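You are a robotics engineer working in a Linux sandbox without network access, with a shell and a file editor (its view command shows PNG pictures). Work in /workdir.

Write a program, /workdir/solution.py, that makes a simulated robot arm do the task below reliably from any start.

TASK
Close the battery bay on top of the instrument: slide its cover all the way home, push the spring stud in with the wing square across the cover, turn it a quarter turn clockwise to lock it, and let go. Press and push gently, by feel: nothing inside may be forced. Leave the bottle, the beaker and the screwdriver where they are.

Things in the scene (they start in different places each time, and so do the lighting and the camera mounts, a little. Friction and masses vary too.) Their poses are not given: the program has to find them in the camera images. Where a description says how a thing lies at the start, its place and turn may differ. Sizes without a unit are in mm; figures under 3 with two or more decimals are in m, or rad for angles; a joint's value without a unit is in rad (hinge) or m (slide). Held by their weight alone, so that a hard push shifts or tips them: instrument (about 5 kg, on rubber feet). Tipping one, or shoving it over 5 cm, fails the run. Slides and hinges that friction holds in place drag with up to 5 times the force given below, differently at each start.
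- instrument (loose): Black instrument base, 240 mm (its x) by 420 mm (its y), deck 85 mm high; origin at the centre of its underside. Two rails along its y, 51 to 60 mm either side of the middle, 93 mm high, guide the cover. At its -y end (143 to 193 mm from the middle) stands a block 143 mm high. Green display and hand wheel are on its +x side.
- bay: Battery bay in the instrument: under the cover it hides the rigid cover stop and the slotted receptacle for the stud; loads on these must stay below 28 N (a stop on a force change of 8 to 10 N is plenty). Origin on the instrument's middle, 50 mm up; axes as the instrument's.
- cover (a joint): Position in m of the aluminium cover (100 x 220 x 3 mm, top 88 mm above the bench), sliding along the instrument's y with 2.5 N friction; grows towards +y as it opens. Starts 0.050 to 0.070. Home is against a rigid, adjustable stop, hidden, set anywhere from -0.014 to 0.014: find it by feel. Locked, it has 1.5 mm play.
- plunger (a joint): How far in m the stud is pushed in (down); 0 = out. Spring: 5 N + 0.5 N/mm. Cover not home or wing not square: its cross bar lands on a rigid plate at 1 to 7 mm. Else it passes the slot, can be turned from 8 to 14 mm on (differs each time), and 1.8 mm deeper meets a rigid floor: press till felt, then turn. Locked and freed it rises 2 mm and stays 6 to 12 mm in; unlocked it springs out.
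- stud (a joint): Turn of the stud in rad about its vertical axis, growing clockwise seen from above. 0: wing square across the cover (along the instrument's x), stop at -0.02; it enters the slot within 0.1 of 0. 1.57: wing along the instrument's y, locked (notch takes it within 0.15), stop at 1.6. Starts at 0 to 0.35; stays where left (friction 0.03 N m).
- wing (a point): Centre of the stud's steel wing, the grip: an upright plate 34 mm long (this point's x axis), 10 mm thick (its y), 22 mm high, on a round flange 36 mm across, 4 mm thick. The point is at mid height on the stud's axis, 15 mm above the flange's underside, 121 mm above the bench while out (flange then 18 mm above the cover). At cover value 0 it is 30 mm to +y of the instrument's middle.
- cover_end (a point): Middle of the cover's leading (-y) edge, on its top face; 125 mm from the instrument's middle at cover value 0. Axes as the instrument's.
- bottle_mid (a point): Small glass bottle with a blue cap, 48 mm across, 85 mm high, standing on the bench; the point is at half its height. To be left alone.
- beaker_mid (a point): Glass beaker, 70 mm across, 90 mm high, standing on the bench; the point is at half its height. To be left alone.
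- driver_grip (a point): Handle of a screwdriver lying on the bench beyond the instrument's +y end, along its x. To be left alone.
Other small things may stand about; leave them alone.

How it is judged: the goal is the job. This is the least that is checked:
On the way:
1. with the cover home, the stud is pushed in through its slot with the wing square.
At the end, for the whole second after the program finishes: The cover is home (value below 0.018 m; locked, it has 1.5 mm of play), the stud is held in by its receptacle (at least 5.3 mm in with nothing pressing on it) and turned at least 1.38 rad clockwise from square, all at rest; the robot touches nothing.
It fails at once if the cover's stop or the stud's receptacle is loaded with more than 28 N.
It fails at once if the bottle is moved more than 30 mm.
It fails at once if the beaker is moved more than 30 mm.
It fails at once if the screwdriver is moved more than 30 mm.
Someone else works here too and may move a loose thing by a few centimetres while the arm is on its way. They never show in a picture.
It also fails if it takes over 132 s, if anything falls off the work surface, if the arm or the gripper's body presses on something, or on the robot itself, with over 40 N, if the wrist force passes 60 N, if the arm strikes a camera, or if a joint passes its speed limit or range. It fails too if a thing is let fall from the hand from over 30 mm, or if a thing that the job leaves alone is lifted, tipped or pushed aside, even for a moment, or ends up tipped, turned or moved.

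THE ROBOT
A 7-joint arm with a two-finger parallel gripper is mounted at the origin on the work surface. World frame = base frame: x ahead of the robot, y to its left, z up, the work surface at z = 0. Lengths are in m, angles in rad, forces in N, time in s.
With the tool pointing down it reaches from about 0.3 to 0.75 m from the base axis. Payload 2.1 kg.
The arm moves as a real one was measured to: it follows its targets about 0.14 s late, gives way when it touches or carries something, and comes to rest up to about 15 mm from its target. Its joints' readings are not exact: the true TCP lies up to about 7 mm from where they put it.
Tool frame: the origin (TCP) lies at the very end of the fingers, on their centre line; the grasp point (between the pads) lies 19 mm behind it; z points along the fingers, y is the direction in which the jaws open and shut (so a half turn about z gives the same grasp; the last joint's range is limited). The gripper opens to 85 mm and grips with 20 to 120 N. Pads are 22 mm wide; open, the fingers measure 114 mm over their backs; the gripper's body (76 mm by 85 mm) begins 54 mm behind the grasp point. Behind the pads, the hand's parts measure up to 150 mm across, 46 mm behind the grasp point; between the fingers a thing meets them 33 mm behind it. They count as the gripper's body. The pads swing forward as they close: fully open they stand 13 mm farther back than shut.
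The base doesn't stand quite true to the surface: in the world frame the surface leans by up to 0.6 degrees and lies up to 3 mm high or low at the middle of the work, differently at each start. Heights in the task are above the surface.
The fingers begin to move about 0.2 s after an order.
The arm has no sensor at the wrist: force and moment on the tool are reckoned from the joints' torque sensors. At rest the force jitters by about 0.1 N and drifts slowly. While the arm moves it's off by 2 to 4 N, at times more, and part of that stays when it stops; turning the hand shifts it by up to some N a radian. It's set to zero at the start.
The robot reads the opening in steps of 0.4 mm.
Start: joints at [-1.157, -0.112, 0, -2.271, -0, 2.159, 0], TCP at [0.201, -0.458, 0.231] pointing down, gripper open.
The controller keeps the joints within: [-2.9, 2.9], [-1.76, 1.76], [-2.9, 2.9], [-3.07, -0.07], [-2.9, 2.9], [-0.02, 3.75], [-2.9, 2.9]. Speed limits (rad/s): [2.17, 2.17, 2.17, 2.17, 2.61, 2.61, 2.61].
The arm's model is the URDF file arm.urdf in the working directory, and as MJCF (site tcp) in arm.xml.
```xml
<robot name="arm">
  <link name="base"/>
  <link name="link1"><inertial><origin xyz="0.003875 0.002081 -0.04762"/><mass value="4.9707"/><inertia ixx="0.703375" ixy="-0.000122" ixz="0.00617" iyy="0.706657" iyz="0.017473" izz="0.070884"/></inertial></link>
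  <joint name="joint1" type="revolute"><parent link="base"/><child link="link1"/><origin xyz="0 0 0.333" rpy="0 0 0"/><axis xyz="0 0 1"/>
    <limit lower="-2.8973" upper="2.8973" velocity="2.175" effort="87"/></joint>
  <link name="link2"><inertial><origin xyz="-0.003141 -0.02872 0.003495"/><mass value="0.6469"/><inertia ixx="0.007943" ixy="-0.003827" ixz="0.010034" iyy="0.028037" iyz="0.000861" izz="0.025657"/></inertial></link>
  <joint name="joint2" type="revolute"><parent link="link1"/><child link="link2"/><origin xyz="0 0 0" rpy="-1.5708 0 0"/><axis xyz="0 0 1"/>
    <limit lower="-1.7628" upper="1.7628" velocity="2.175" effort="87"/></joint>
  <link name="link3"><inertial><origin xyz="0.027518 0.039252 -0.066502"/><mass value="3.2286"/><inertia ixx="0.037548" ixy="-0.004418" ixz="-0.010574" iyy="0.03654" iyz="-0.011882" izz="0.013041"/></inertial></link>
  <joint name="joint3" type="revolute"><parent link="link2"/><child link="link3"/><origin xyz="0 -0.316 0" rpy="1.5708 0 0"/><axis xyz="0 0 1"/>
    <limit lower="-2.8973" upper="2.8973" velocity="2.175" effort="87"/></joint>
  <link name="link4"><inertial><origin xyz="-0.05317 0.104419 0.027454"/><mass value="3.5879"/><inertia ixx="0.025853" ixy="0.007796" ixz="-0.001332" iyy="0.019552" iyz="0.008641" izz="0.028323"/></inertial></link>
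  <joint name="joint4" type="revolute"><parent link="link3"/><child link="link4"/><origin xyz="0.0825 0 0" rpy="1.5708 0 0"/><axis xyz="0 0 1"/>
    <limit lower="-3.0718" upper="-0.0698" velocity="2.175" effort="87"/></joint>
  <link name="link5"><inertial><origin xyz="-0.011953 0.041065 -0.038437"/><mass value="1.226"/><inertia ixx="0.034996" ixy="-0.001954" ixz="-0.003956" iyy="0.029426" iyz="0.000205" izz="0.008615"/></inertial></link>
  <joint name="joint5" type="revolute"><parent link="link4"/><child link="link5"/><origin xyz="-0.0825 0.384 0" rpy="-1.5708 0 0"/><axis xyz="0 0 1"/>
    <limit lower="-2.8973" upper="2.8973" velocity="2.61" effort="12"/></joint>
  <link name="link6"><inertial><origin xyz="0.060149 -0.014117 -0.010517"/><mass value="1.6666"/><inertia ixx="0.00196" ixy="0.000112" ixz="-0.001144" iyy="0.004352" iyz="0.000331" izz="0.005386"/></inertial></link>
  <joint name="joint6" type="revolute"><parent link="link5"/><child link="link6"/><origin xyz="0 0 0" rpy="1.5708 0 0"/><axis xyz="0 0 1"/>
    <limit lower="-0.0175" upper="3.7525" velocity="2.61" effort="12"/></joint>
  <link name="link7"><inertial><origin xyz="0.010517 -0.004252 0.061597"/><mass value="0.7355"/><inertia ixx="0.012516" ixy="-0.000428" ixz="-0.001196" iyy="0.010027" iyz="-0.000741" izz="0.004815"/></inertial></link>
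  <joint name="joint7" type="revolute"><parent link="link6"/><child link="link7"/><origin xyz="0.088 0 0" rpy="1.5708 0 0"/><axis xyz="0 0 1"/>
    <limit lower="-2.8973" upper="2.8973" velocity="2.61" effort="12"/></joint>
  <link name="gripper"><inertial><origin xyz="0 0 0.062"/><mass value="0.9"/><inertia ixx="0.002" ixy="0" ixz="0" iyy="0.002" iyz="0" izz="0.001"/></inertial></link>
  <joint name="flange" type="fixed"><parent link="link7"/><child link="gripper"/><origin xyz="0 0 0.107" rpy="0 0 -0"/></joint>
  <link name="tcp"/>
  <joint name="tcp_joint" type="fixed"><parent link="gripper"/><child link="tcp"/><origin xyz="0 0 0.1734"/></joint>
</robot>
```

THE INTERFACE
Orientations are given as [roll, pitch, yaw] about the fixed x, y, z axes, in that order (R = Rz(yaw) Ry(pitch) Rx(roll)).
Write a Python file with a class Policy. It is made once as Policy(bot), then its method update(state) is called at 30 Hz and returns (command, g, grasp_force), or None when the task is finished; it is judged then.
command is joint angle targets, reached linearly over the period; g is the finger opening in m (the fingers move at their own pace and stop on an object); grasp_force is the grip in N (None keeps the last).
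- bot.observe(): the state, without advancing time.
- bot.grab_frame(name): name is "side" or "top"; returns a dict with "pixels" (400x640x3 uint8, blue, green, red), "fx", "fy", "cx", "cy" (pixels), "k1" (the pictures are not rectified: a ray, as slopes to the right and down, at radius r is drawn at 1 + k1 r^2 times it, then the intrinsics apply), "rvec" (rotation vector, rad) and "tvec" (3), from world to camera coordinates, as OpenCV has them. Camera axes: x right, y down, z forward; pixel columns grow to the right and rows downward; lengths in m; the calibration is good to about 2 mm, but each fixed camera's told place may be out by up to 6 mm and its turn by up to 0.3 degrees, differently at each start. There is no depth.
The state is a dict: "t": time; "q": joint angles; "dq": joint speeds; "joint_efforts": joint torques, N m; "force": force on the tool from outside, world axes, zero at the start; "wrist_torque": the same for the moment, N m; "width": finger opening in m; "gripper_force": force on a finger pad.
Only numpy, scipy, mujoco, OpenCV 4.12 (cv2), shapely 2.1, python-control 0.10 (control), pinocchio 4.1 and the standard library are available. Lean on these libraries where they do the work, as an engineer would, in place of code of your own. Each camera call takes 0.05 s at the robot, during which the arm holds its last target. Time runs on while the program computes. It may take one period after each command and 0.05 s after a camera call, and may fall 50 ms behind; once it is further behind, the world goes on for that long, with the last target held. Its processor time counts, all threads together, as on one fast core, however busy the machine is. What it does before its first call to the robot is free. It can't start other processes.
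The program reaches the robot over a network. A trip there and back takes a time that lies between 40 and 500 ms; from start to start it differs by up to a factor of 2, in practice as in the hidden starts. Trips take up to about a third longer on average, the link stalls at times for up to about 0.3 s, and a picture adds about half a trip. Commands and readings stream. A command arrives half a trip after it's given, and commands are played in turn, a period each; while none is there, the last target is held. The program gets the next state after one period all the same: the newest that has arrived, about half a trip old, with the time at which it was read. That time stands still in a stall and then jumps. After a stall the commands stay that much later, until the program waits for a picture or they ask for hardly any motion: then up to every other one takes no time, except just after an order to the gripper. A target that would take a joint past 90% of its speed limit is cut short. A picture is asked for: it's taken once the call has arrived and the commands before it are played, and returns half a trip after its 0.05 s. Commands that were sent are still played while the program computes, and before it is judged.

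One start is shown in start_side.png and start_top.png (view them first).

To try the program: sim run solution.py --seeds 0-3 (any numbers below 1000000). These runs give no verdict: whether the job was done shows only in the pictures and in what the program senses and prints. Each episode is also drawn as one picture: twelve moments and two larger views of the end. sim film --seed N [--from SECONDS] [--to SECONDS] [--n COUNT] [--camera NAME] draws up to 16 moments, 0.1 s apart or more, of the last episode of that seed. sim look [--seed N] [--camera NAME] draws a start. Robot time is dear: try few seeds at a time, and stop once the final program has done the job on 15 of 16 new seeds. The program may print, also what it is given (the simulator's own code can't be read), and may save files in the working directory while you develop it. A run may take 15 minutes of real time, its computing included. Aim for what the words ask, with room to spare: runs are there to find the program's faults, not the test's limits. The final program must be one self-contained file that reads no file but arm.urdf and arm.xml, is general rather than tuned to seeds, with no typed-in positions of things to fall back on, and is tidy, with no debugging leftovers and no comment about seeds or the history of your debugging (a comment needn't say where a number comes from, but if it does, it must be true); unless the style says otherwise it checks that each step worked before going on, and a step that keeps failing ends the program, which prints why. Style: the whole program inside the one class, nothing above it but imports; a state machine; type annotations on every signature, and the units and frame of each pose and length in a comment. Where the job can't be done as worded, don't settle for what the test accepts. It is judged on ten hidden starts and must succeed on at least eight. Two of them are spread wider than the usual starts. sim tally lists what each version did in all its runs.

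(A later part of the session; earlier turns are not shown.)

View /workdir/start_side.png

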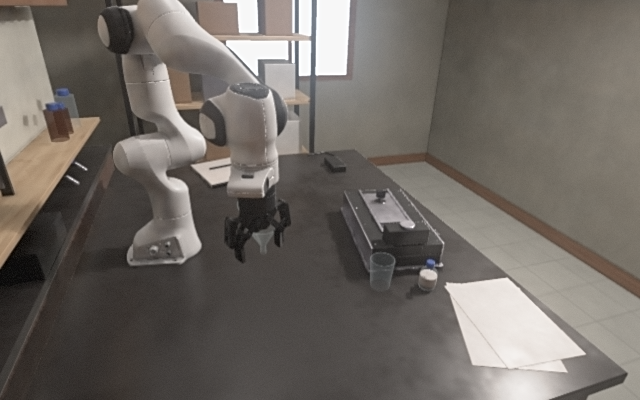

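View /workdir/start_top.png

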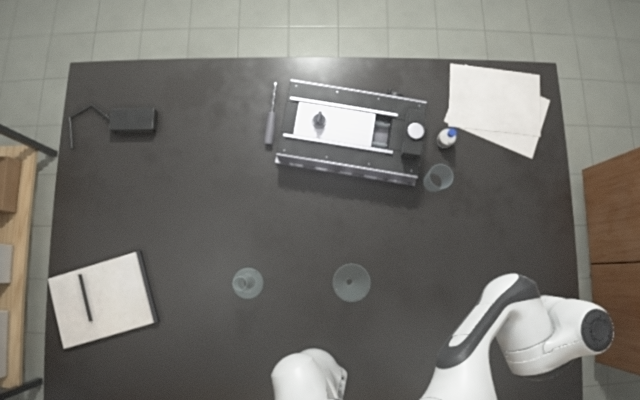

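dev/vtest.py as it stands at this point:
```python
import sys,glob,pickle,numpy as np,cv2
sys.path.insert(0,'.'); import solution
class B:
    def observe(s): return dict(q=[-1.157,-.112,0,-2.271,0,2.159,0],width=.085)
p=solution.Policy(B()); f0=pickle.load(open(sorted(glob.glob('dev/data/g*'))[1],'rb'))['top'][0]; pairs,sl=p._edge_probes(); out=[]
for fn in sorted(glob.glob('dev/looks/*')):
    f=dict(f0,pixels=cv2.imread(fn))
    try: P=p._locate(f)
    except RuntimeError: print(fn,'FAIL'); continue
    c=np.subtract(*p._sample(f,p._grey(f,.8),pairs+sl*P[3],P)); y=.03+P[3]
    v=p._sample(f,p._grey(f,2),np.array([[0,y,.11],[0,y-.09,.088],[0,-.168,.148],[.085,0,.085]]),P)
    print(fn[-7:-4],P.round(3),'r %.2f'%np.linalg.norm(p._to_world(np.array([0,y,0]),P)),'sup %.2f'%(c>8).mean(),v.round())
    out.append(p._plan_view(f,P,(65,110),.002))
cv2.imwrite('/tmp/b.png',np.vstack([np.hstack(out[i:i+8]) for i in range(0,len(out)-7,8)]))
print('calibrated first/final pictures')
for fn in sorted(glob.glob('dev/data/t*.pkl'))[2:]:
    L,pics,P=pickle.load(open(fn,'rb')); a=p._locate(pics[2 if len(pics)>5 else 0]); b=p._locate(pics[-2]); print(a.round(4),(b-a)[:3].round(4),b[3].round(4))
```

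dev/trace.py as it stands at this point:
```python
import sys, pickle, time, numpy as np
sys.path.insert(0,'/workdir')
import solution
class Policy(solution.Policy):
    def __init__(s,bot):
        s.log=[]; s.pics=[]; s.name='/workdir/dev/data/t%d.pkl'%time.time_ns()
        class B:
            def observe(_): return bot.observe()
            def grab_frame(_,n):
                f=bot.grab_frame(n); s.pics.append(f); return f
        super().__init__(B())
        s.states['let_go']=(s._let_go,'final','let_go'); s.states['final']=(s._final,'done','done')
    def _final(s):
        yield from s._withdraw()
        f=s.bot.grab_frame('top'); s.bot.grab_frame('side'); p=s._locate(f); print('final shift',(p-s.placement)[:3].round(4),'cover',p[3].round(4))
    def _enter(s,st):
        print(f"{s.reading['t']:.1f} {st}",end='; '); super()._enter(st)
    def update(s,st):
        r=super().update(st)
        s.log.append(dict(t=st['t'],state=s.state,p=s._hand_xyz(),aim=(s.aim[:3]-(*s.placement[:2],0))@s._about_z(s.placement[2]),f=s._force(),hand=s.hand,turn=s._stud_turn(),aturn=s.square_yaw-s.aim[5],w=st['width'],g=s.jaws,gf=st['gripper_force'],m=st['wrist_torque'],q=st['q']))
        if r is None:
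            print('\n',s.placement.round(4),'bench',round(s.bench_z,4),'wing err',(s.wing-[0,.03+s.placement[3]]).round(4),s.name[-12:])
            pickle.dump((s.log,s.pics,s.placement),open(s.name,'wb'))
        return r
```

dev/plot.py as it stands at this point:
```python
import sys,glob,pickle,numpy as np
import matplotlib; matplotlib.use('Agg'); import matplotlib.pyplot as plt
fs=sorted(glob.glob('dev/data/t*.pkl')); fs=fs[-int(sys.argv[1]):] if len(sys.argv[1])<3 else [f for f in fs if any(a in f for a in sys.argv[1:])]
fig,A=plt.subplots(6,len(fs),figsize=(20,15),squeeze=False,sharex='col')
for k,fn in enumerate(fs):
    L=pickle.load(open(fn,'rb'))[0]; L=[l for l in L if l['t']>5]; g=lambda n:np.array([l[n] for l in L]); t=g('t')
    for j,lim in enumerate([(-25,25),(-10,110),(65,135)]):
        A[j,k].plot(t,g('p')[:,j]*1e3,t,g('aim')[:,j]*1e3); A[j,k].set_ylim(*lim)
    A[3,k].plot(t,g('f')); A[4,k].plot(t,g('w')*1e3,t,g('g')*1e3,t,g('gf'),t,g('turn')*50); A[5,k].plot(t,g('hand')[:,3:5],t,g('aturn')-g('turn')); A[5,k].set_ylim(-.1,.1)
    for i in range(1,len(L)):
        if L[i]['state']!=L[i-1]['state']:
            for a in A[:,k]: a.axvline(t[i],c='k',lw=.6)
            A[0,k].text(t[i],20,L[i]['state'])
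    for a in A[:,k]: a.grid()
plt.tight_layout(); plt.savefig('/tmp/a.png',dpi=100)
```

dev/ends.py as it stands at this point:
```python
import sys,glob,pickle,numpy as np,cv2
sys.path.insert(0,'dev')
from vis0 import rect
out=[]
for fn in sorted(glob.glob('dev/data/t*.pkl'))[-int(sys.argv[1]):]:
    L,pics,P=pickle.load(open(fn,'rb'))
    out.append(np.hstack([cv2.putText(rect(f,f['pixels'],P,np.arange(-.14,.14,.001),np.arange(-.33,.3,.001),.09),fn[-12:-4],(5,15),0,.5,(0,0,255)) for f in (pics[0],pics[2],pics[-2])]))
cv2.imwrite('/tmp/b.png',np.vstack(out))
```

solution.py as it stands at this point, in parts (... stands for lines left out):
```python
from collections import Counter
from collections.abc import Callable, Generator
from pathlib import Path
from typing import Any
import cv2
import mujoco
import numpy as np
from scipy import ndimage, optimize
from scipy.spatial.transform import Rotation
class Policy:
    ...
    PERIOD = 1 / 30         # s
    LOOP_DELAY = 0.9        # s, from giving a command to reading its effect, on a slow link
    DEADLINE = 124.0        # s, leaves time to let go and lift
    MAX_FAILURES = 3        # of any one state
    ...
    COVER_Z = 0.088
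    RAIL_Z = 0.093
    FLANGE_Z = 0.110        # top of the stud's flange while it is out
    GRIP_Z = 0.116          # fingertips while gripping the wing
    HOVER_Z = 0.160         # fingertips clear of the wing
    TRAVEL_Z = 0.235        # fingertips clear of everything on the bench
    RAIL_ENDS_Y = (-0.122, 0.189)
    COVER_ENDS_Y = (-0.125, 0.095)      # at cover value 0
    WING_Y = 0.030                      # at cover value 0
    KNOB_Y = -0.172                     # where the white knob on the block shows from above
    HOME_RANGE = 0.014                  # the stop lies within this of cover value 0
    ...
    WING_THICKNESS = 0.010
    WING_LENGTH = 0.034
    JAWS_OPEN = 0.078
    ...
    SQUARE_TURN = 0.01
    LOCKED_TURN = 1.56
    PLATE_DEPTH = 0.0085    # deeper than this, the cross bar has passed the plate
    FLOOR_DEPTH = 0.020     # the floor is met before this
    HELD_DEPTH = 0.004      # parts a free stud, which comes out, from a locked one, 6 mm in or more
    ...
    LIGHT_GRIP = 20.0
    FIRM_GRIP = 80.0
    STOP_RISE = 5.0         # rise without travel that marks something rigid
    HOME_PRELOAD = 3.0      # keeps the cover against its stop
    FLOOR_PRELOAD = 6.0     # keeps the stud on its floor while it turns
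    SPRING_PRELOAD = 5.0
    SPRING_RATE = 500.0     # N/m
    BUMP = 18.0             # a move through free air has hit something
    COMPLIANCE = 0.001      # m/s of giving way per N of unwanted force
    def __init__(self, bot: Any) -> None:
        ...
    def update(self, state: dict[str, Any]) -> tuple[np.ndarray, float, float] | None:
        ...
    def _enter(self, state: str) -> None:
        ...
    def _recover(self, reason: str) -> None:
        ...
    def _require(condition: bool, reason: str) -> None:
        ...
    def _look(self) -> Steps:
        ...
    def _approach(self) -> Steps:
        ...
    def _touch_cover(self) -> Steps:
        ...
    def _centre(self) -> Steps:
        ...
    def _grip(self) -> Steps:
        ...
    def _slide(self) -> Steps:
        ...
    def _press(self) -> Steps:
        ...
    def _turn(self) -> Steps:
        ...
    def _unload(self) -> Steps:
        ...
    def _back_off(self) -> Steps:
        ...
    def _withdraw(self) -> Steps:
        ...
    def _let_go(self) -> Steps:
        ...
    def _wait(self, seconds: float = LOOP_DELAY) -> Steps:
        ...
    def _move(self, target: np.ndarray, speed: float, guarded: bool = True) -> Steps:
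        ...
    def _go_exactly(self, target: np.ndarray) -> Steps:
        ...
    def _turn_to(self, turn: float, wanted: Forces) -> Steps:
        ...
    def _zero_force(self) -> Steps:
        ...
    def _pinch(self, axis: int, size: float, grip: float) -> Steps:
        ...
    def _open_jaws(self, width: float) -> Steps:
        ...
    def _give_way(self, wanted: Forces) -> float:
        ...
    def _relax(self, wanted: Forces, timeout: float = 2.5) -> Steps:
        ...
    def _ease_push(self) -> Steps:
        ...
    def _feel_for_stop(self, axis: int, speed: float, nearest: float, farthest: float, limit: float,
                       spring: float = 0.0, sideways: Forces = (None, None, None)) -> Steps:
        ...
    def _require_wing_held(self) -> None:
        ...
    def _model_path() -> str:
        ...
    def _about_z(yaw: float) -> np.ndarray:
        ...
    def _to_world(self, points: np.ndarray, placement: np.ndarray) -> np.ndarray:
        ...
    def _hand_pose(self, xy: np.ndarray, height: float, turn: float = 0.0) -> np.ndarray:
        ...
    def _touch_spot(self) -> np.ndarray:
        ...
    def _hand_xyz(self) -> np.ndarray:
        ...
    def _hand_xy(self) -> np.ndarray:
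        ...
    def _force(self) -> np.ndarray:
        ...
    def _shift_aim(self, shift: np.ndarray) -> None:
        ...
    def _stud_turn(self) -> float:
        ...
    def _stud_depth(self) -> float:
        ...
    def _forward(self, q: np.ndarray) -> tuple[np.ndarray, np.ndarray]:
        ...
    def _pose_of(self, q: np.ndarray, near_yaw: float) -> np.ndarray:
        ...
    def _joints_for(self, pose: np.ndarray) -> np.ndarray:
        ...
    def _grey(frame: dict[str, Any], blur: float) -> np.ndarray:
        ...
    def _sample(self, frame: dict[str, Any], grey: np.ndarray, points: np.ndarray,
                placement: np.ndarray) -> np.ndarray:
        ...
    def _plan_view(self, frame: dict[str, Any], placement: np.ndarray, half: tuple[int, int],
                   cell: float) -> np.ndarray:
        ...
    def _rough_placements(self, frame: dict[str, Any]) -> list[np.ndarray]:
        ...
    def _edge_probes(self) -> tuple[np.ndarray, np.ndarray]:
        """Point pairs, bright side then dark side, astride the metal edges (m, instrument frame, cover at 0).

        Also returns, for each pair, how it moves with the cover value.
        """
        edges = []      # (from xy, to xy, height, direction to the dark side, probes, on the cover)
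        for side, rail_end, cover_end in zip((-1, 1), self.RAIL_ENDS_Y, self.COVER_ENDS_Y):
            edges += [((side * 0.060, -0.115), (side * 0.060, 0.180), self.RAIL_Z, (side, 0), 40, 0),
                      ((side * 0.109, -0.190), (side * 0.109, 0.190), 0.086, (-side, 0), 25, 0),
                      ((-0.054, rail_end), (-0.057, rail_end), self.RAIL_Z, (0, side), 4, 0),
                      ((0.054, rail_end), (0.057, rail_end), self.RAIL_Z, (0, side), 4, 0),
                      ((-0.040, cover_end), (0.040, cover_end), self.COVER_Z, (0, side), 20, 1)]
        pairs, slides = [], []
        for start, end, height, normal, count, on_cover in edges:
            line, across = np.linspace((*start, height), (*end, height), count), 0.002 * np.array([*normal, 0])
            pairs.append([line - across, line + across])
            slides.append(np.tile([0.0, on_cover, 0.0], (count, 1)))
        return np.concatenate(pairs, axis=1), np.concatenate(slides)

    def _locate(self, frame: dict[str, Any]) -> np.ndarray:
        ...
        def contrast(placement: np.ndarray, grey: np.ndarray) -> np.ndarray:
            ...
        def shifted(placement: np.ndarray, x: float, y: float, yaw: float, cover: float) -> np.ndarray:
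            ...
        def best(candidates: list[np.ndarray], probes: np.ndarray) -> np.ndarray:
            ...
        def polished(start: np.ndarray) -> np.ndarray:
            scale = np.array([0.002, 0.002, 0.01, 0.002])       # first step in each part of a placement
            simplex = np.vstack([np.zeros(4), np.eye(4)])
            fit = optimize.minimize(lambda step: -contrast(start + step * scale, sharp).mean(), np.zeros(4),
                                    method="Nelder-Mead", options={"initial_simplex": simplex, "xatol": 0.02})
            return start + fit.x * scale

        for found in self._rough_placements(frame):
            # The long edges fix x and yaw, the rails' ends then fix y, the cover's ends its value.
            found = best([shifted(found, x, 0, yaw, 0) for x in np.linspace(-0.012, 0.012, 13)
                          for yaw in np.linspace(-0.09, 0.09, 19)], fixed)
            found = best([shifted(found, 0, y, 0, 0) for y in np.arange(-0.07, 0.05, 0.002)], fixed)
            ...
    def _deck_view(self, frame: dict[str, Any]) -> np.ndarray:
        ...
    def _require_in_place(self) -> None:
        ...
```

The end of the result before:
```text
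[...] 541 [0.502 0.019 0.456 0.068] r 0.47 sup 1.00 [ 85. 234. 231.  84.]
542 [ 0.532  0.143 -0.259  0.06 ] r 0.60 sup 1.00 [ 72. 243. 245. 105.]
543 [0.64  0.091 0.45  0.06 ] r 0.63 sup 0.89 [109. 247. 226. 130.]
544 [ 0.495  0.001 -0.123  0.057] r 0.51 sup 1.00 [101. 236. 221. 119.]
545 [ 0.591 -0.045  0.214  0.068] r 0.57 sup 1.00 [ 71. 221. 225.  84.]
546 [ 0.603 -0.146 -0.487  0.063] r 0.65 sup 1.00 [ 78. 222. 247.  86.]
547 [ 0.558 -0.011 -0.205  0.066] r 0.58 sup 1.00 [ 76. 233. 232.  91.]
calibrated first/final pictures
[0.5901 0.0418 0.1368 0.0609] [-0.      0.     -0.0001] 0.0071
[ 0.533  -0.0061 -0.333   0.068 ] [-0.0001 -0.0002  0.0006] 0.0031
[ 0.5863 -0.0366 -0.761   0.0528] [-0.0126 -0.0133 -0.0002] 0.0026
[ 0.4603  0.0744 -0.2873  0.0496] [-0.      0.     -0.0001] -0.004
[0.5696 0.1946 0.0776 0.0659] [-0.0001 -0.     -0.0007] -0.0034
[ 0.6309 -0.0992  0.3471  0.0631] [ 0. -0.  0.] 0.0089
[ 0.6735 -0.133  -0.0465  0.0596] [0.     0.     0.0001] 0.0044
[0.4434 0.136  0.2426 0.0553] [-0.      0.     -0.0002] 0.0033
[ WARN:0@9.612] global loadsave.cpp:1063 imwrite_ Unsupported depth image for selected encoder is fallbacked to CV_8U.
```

```bash
cd /workdir; python - <<'E'
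s=open('solution.py').read()
def R(a,b):
    global s
    assert s.count(a)==1,a
    s=s.replace(a,b)
R("""                      ((-0.040, cover_end)""","""                      ((0.110, side * 0.2), (0.112, side * 0.2), 0.086, (0, side), 4, 0),
                      ((-0.040, cover_end)""")
R("""            line, across = np.linspace((*start, height), (*end, height), count), 0.002 * np.array([*normal, 0])
""","""            line = np.linspace((*start, height), (*end, height), count)
            across = np.array([*normal, 0]) * (0.0025, 0.005, 0.0)      # m, wider at the ends, which glare blurs
""")
open('solution.py','w').write(s)
E
python dev/vtest.py 2>&1 | awk 'NR>48 || $0!~/sup 1.00/'; python dev/vtest.py 2>&1 | head -48 | cut -d']' -f1 | awk '{print $NF}' | sort | sed -n '1,3p;46,48p'
```

```text
[ WARN:0@9.605] global loadsave.cpp:1063 imwrite_ Unsupported depth image for selected encoder is fallbacked to CV_8U.
505 [0.666 0.004 0.29  0.067] r 0.65 sup 0.95 [149. 247. 248. 177.]
509 [0.461 0.195 0.57  0.067] r 0.49 sup 0.98 [ 81. 213. 219.  79.]
511 [ 0.481 -0.095  0.441  0.061] r 0.44 sup 0.98 [ 64. 195. 218.  78.]
513 [ 0.602 -0.117 -0.154  0.051] r 0.62 sup 0.98 [ 90. 218. 212.  93.]
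514 [ 0.666 -0.02  -0.419  0.064] r 0.71 sup 0.99 [118. 247. 232. 152.]
515 [ 0.633 -0.171 -0.047  0.064] r 0.64 sup 0.98 [106. 239. 211. 103.]
517 [ 0.489  0.051 -0.44   0.069] r 0.55 sup 0.97 [ 83. 242. 211. 109.]
518 [ 0.654 -0.031  0.231  0.056] r 0.64 sup 0.83 [120. 247. 248. 137.]
526 [ 0.502 -0.009  0.638  0.059] r 0.45 sup 0.97 [118. 242. 221. 111.]
533 [ 0.516 -0.088 -0.555  0.051] r 0.56 sup 0.98 [124. 236. 206. 111.]
534 [0.605 0.018 0.389 0.057] r 0.58 sup 0.98 [ 94. 237. 212. 106.]
536 [ 0.6   -0.216  0.466  0.053] r 0.58 sup 0.84 [ 70. 246. 243. 116.]
543 [0.641 0.09  0.449 0.063] r 0.63 sup 0.99 [114. 247. 225. 130.]
547 [ 0.558 -0.011 -0.205  0.067] r 0.58 sup 1.00 [ 76. 233. 232.  91.]
calibrated first/final pictures
[0.5902 0.0416 0.1366 0.0612] [-0.      0.0001 -0.0002] 0.0073
[ 0.5328 -0.0069 -0.3323  0.0688] [ 0.      0.0001 -0.0001] 0.0036
Traceback (most recent call last):
  File "/workdir/dev/vtest.py", line 17, in <module>
    L,pics,P=pickle.load(open(fn,'rb')); a=p._locate(pics[2 if len(pics)>5 else 0]); b=p._locate(pics[-2]); print(a.round(4),(b-a)[:3].round(4),b[3].round(4))
                                                                                       ~~~~~~~~~^^^^^^^^^^
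  File "/workdir/solution.py", line 608, in _locate
    raise RuntimeError("the instrument is not to be seen")
RuntimeError: the instrument is not to be seen
0.049
0.05
0.051
0.069
0.069
WARN:0@9.126
```

```bash
cd /workdir; wc -l solution.py; cat > dev/v7.py <<'E'
import sys,glob,pickle,numpy as np,cv2
sys.path.insert(0,'.'); import solution
class B:
    def observe(s): return dict(q=[-1.157,-.112,0,-2.271,0,2.159,0],width=.085)
p=solution.Policy(B()); L,pics,P=pickle.load(open(glob.glob('dev/data/t*93858060.pkl')[0],'rb')); f=pics[-2]
print(P,p._rough_placements(f)); pairs,sl=p._edge_probes(); fixed=~sl.any(1); g=p._grey(f,1.5)
for y in np.arange(-.03,.02,.004):
    Q=P+(*p._about_z(P[2])[:2,:2]@(0,y),0,0); print(round(y,3),np.subtract(*p._sample(f,g,pairs,Q))[fixed].sum().round())
cv2.imwrite('/tmp/b.png',p._plan_view(f,P,(280,500),.0005).astype(np.uint8))
E
python dev/v7.py
```

```text
629 solution.py
[ 0.58625928 -0.03670451 -0.76084409  0.0528721 ] [array([ 0.53683084, -0.08422285, -0.76794487,  0.05      ]), array([ 0.58893022, -0.03027237,  2.37364778,  0.05      ])]
-0.03 5341.0
-0.026 5317.0
-0.022 5294.0
-0.018 5374.0
-0.014 5595.0
-0.01 6045.0
-0.006 6658.0
-0.002 6992.0
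0.002 6736.0
0.006 6175.0
0.01 5745.0
0.014 5518.0
0.018 5345.0
```

```bash
cd /workdir; sed -i 's/np.arange(-0.07, 0.05, 0.002)/np.arange(-0.05, 0.09, 0.002)/' solution.py; python dev/vtest.py > /tmp/v.txt 2>&1; grep -c FAIL /tmp/v.txt; tail -9 /tmp/v.txt; grep '^5' /tmp/v.txt| cut -d']' -f1 | awk '{print $NF}' | sort | sed -n '1,2p;47,48p'
for s in 505 514 532 537; do sim run dev/trace.py --seeds $s-$s | grep -v drawn; done; python dev/plot.py 4; python dev/ends.py 4
```

View /tmp/a.png

View /tmp/b.png

```text
0
calibrated first/final pictures
[0.5902 0.0416 0.1366 0.0612] [-0.      0.0001 -0.0002] 0.0073
[ 0.5328 -0.0069 -0.3323  0.0688] [ 0.      0.0001 -0.0001] 0.0036
[ 0.5847 -0.0386 -0.7615  0.0555] [-0.0001 -0.      0.0003] -0.0132
[ 0.4601  0.0741 -0.2878  0.0499] [-0.     -0.0001  0.0001] -0.0037
[0.5697 0.1943 0.0775 0.066 ] [-0.     -0.0001 -0.0003] -0.0032
[ 0.6308 -0.0992  0.3474  0.0629] [ 0.     -0.      0.0001] 0.0088
[ 0.6736 -0.1332 -0.0461  0.0598] [-0.  0. -0.] 0.0046
[0.4435 0.1355 0.2418 0.0557] [ 0. -0.  0.] 0.0037
0.049
0.05
0.069
0.069
seed 505: ran (85.98 s, 0.28 s of it while the program computed)
  peaks (forces smoothed over 0.04 s; joint_speed as a share of its limit): {'wrist_N': 20.89, 'joint_speed': 0.51}
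  printed:
    0.0 look; 0.5 approach; 4.0 touch_cover; 12.4 centre; 31.5 grip; 38.1 slide; 55.2 press; 64.8 turn; 68.8 unload; Locked: pressed 14.7 mm, turned 1.55 rad, stays 10.2 mm in.
    75.1 let_go; 78.2 final; final shift [-0.0001  0.     -0.0003] cover -0.0128
    83.1 done; 
     [0.6475 0.0365 0.2618 0.0644] bench 0.0039 wing err [-0.0045 -0.0015] 10348861.pkl
1 run
seed 514: ran (81.69 s, 0.3 s of it while the program computed)
  peaks (forces smoothed over 0.04 s; joint_speed as a share of its limit): {'wrist_N': 20.91, 'joint_speed': 0.53}
  printed:
    0.0 look; 0.6 approach; 4.0 touch_cover; 12.4 centre; 31.1 grip; 37.8 slide; 50.1 press; 59.3 turn; 64.5 unload; Locked: pressed 15.5 mm, turned 1.57 rad, stays 10.8 mm in.
    70.7 let_go; 73.9 final; final shift [0.     0.     0.0001] cover 0.006
    78.8 done; 
     [ 0.6588 -0.009  -0.4527  0.0641] bench 0.005 wing err [-0.01    0.0046] 32236591.pkl
1 run
seed 532: ran (90.33 s, 0.27 s of it while the program computed)
  peaks (forces smoothed over 0.04 s; joint_speed as a share of its limit): {'wrist_N': 19.81, 'joint_speed': 0.51}
  printed:
    0.0 look; 0.6 approach; 3.7 touch_cover; 12.4 centre; 33.3 grip; 40.4 slide; 58.1 press; 68.2 turn; 73.2 unload; Locked: pressed 13.9 mm, turned 1.57 rad, stays 9.4 mm in.
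    79.2 let_go; 82.4 final; final shift [ 0.0001 -0.0001 -0.    ] cover -0.014
    87.1 done; 
     [0.5777 0.0121 0.8123 0.0635] bench 0.003 wing err [-0.0024  0.0007] 56576766.pkl
1 run
seed 537: ran (82.09 s, 0.33 s of it while the program computed)
  peaks (forces smoothed over 0.04 s; joint_speed as a share of its limit): {'wrist_N': 21.42, 'joint_speed': 0.55}
  printed:
    0.0 look; 0.6 approach; 4.0 touch_cover; 13.1 centre; 30.1 grip; 37.1 slide; 53.9 press; 61.5 turn; 65.6 unload; Locked: pressed 13.3 mm, turned 1.55 rad, stays 8.9 mm in.
    70.9 let_go; 74.1 final; final shift [-0.      0.     -0.0002] cover -0.0105
    79.0 done; 
     [ 0.4231  0.1524 -0.1663  0.0644] bench -0.0007 wing err [-0.001   0.0043] 26216832.pkl
1 run
```

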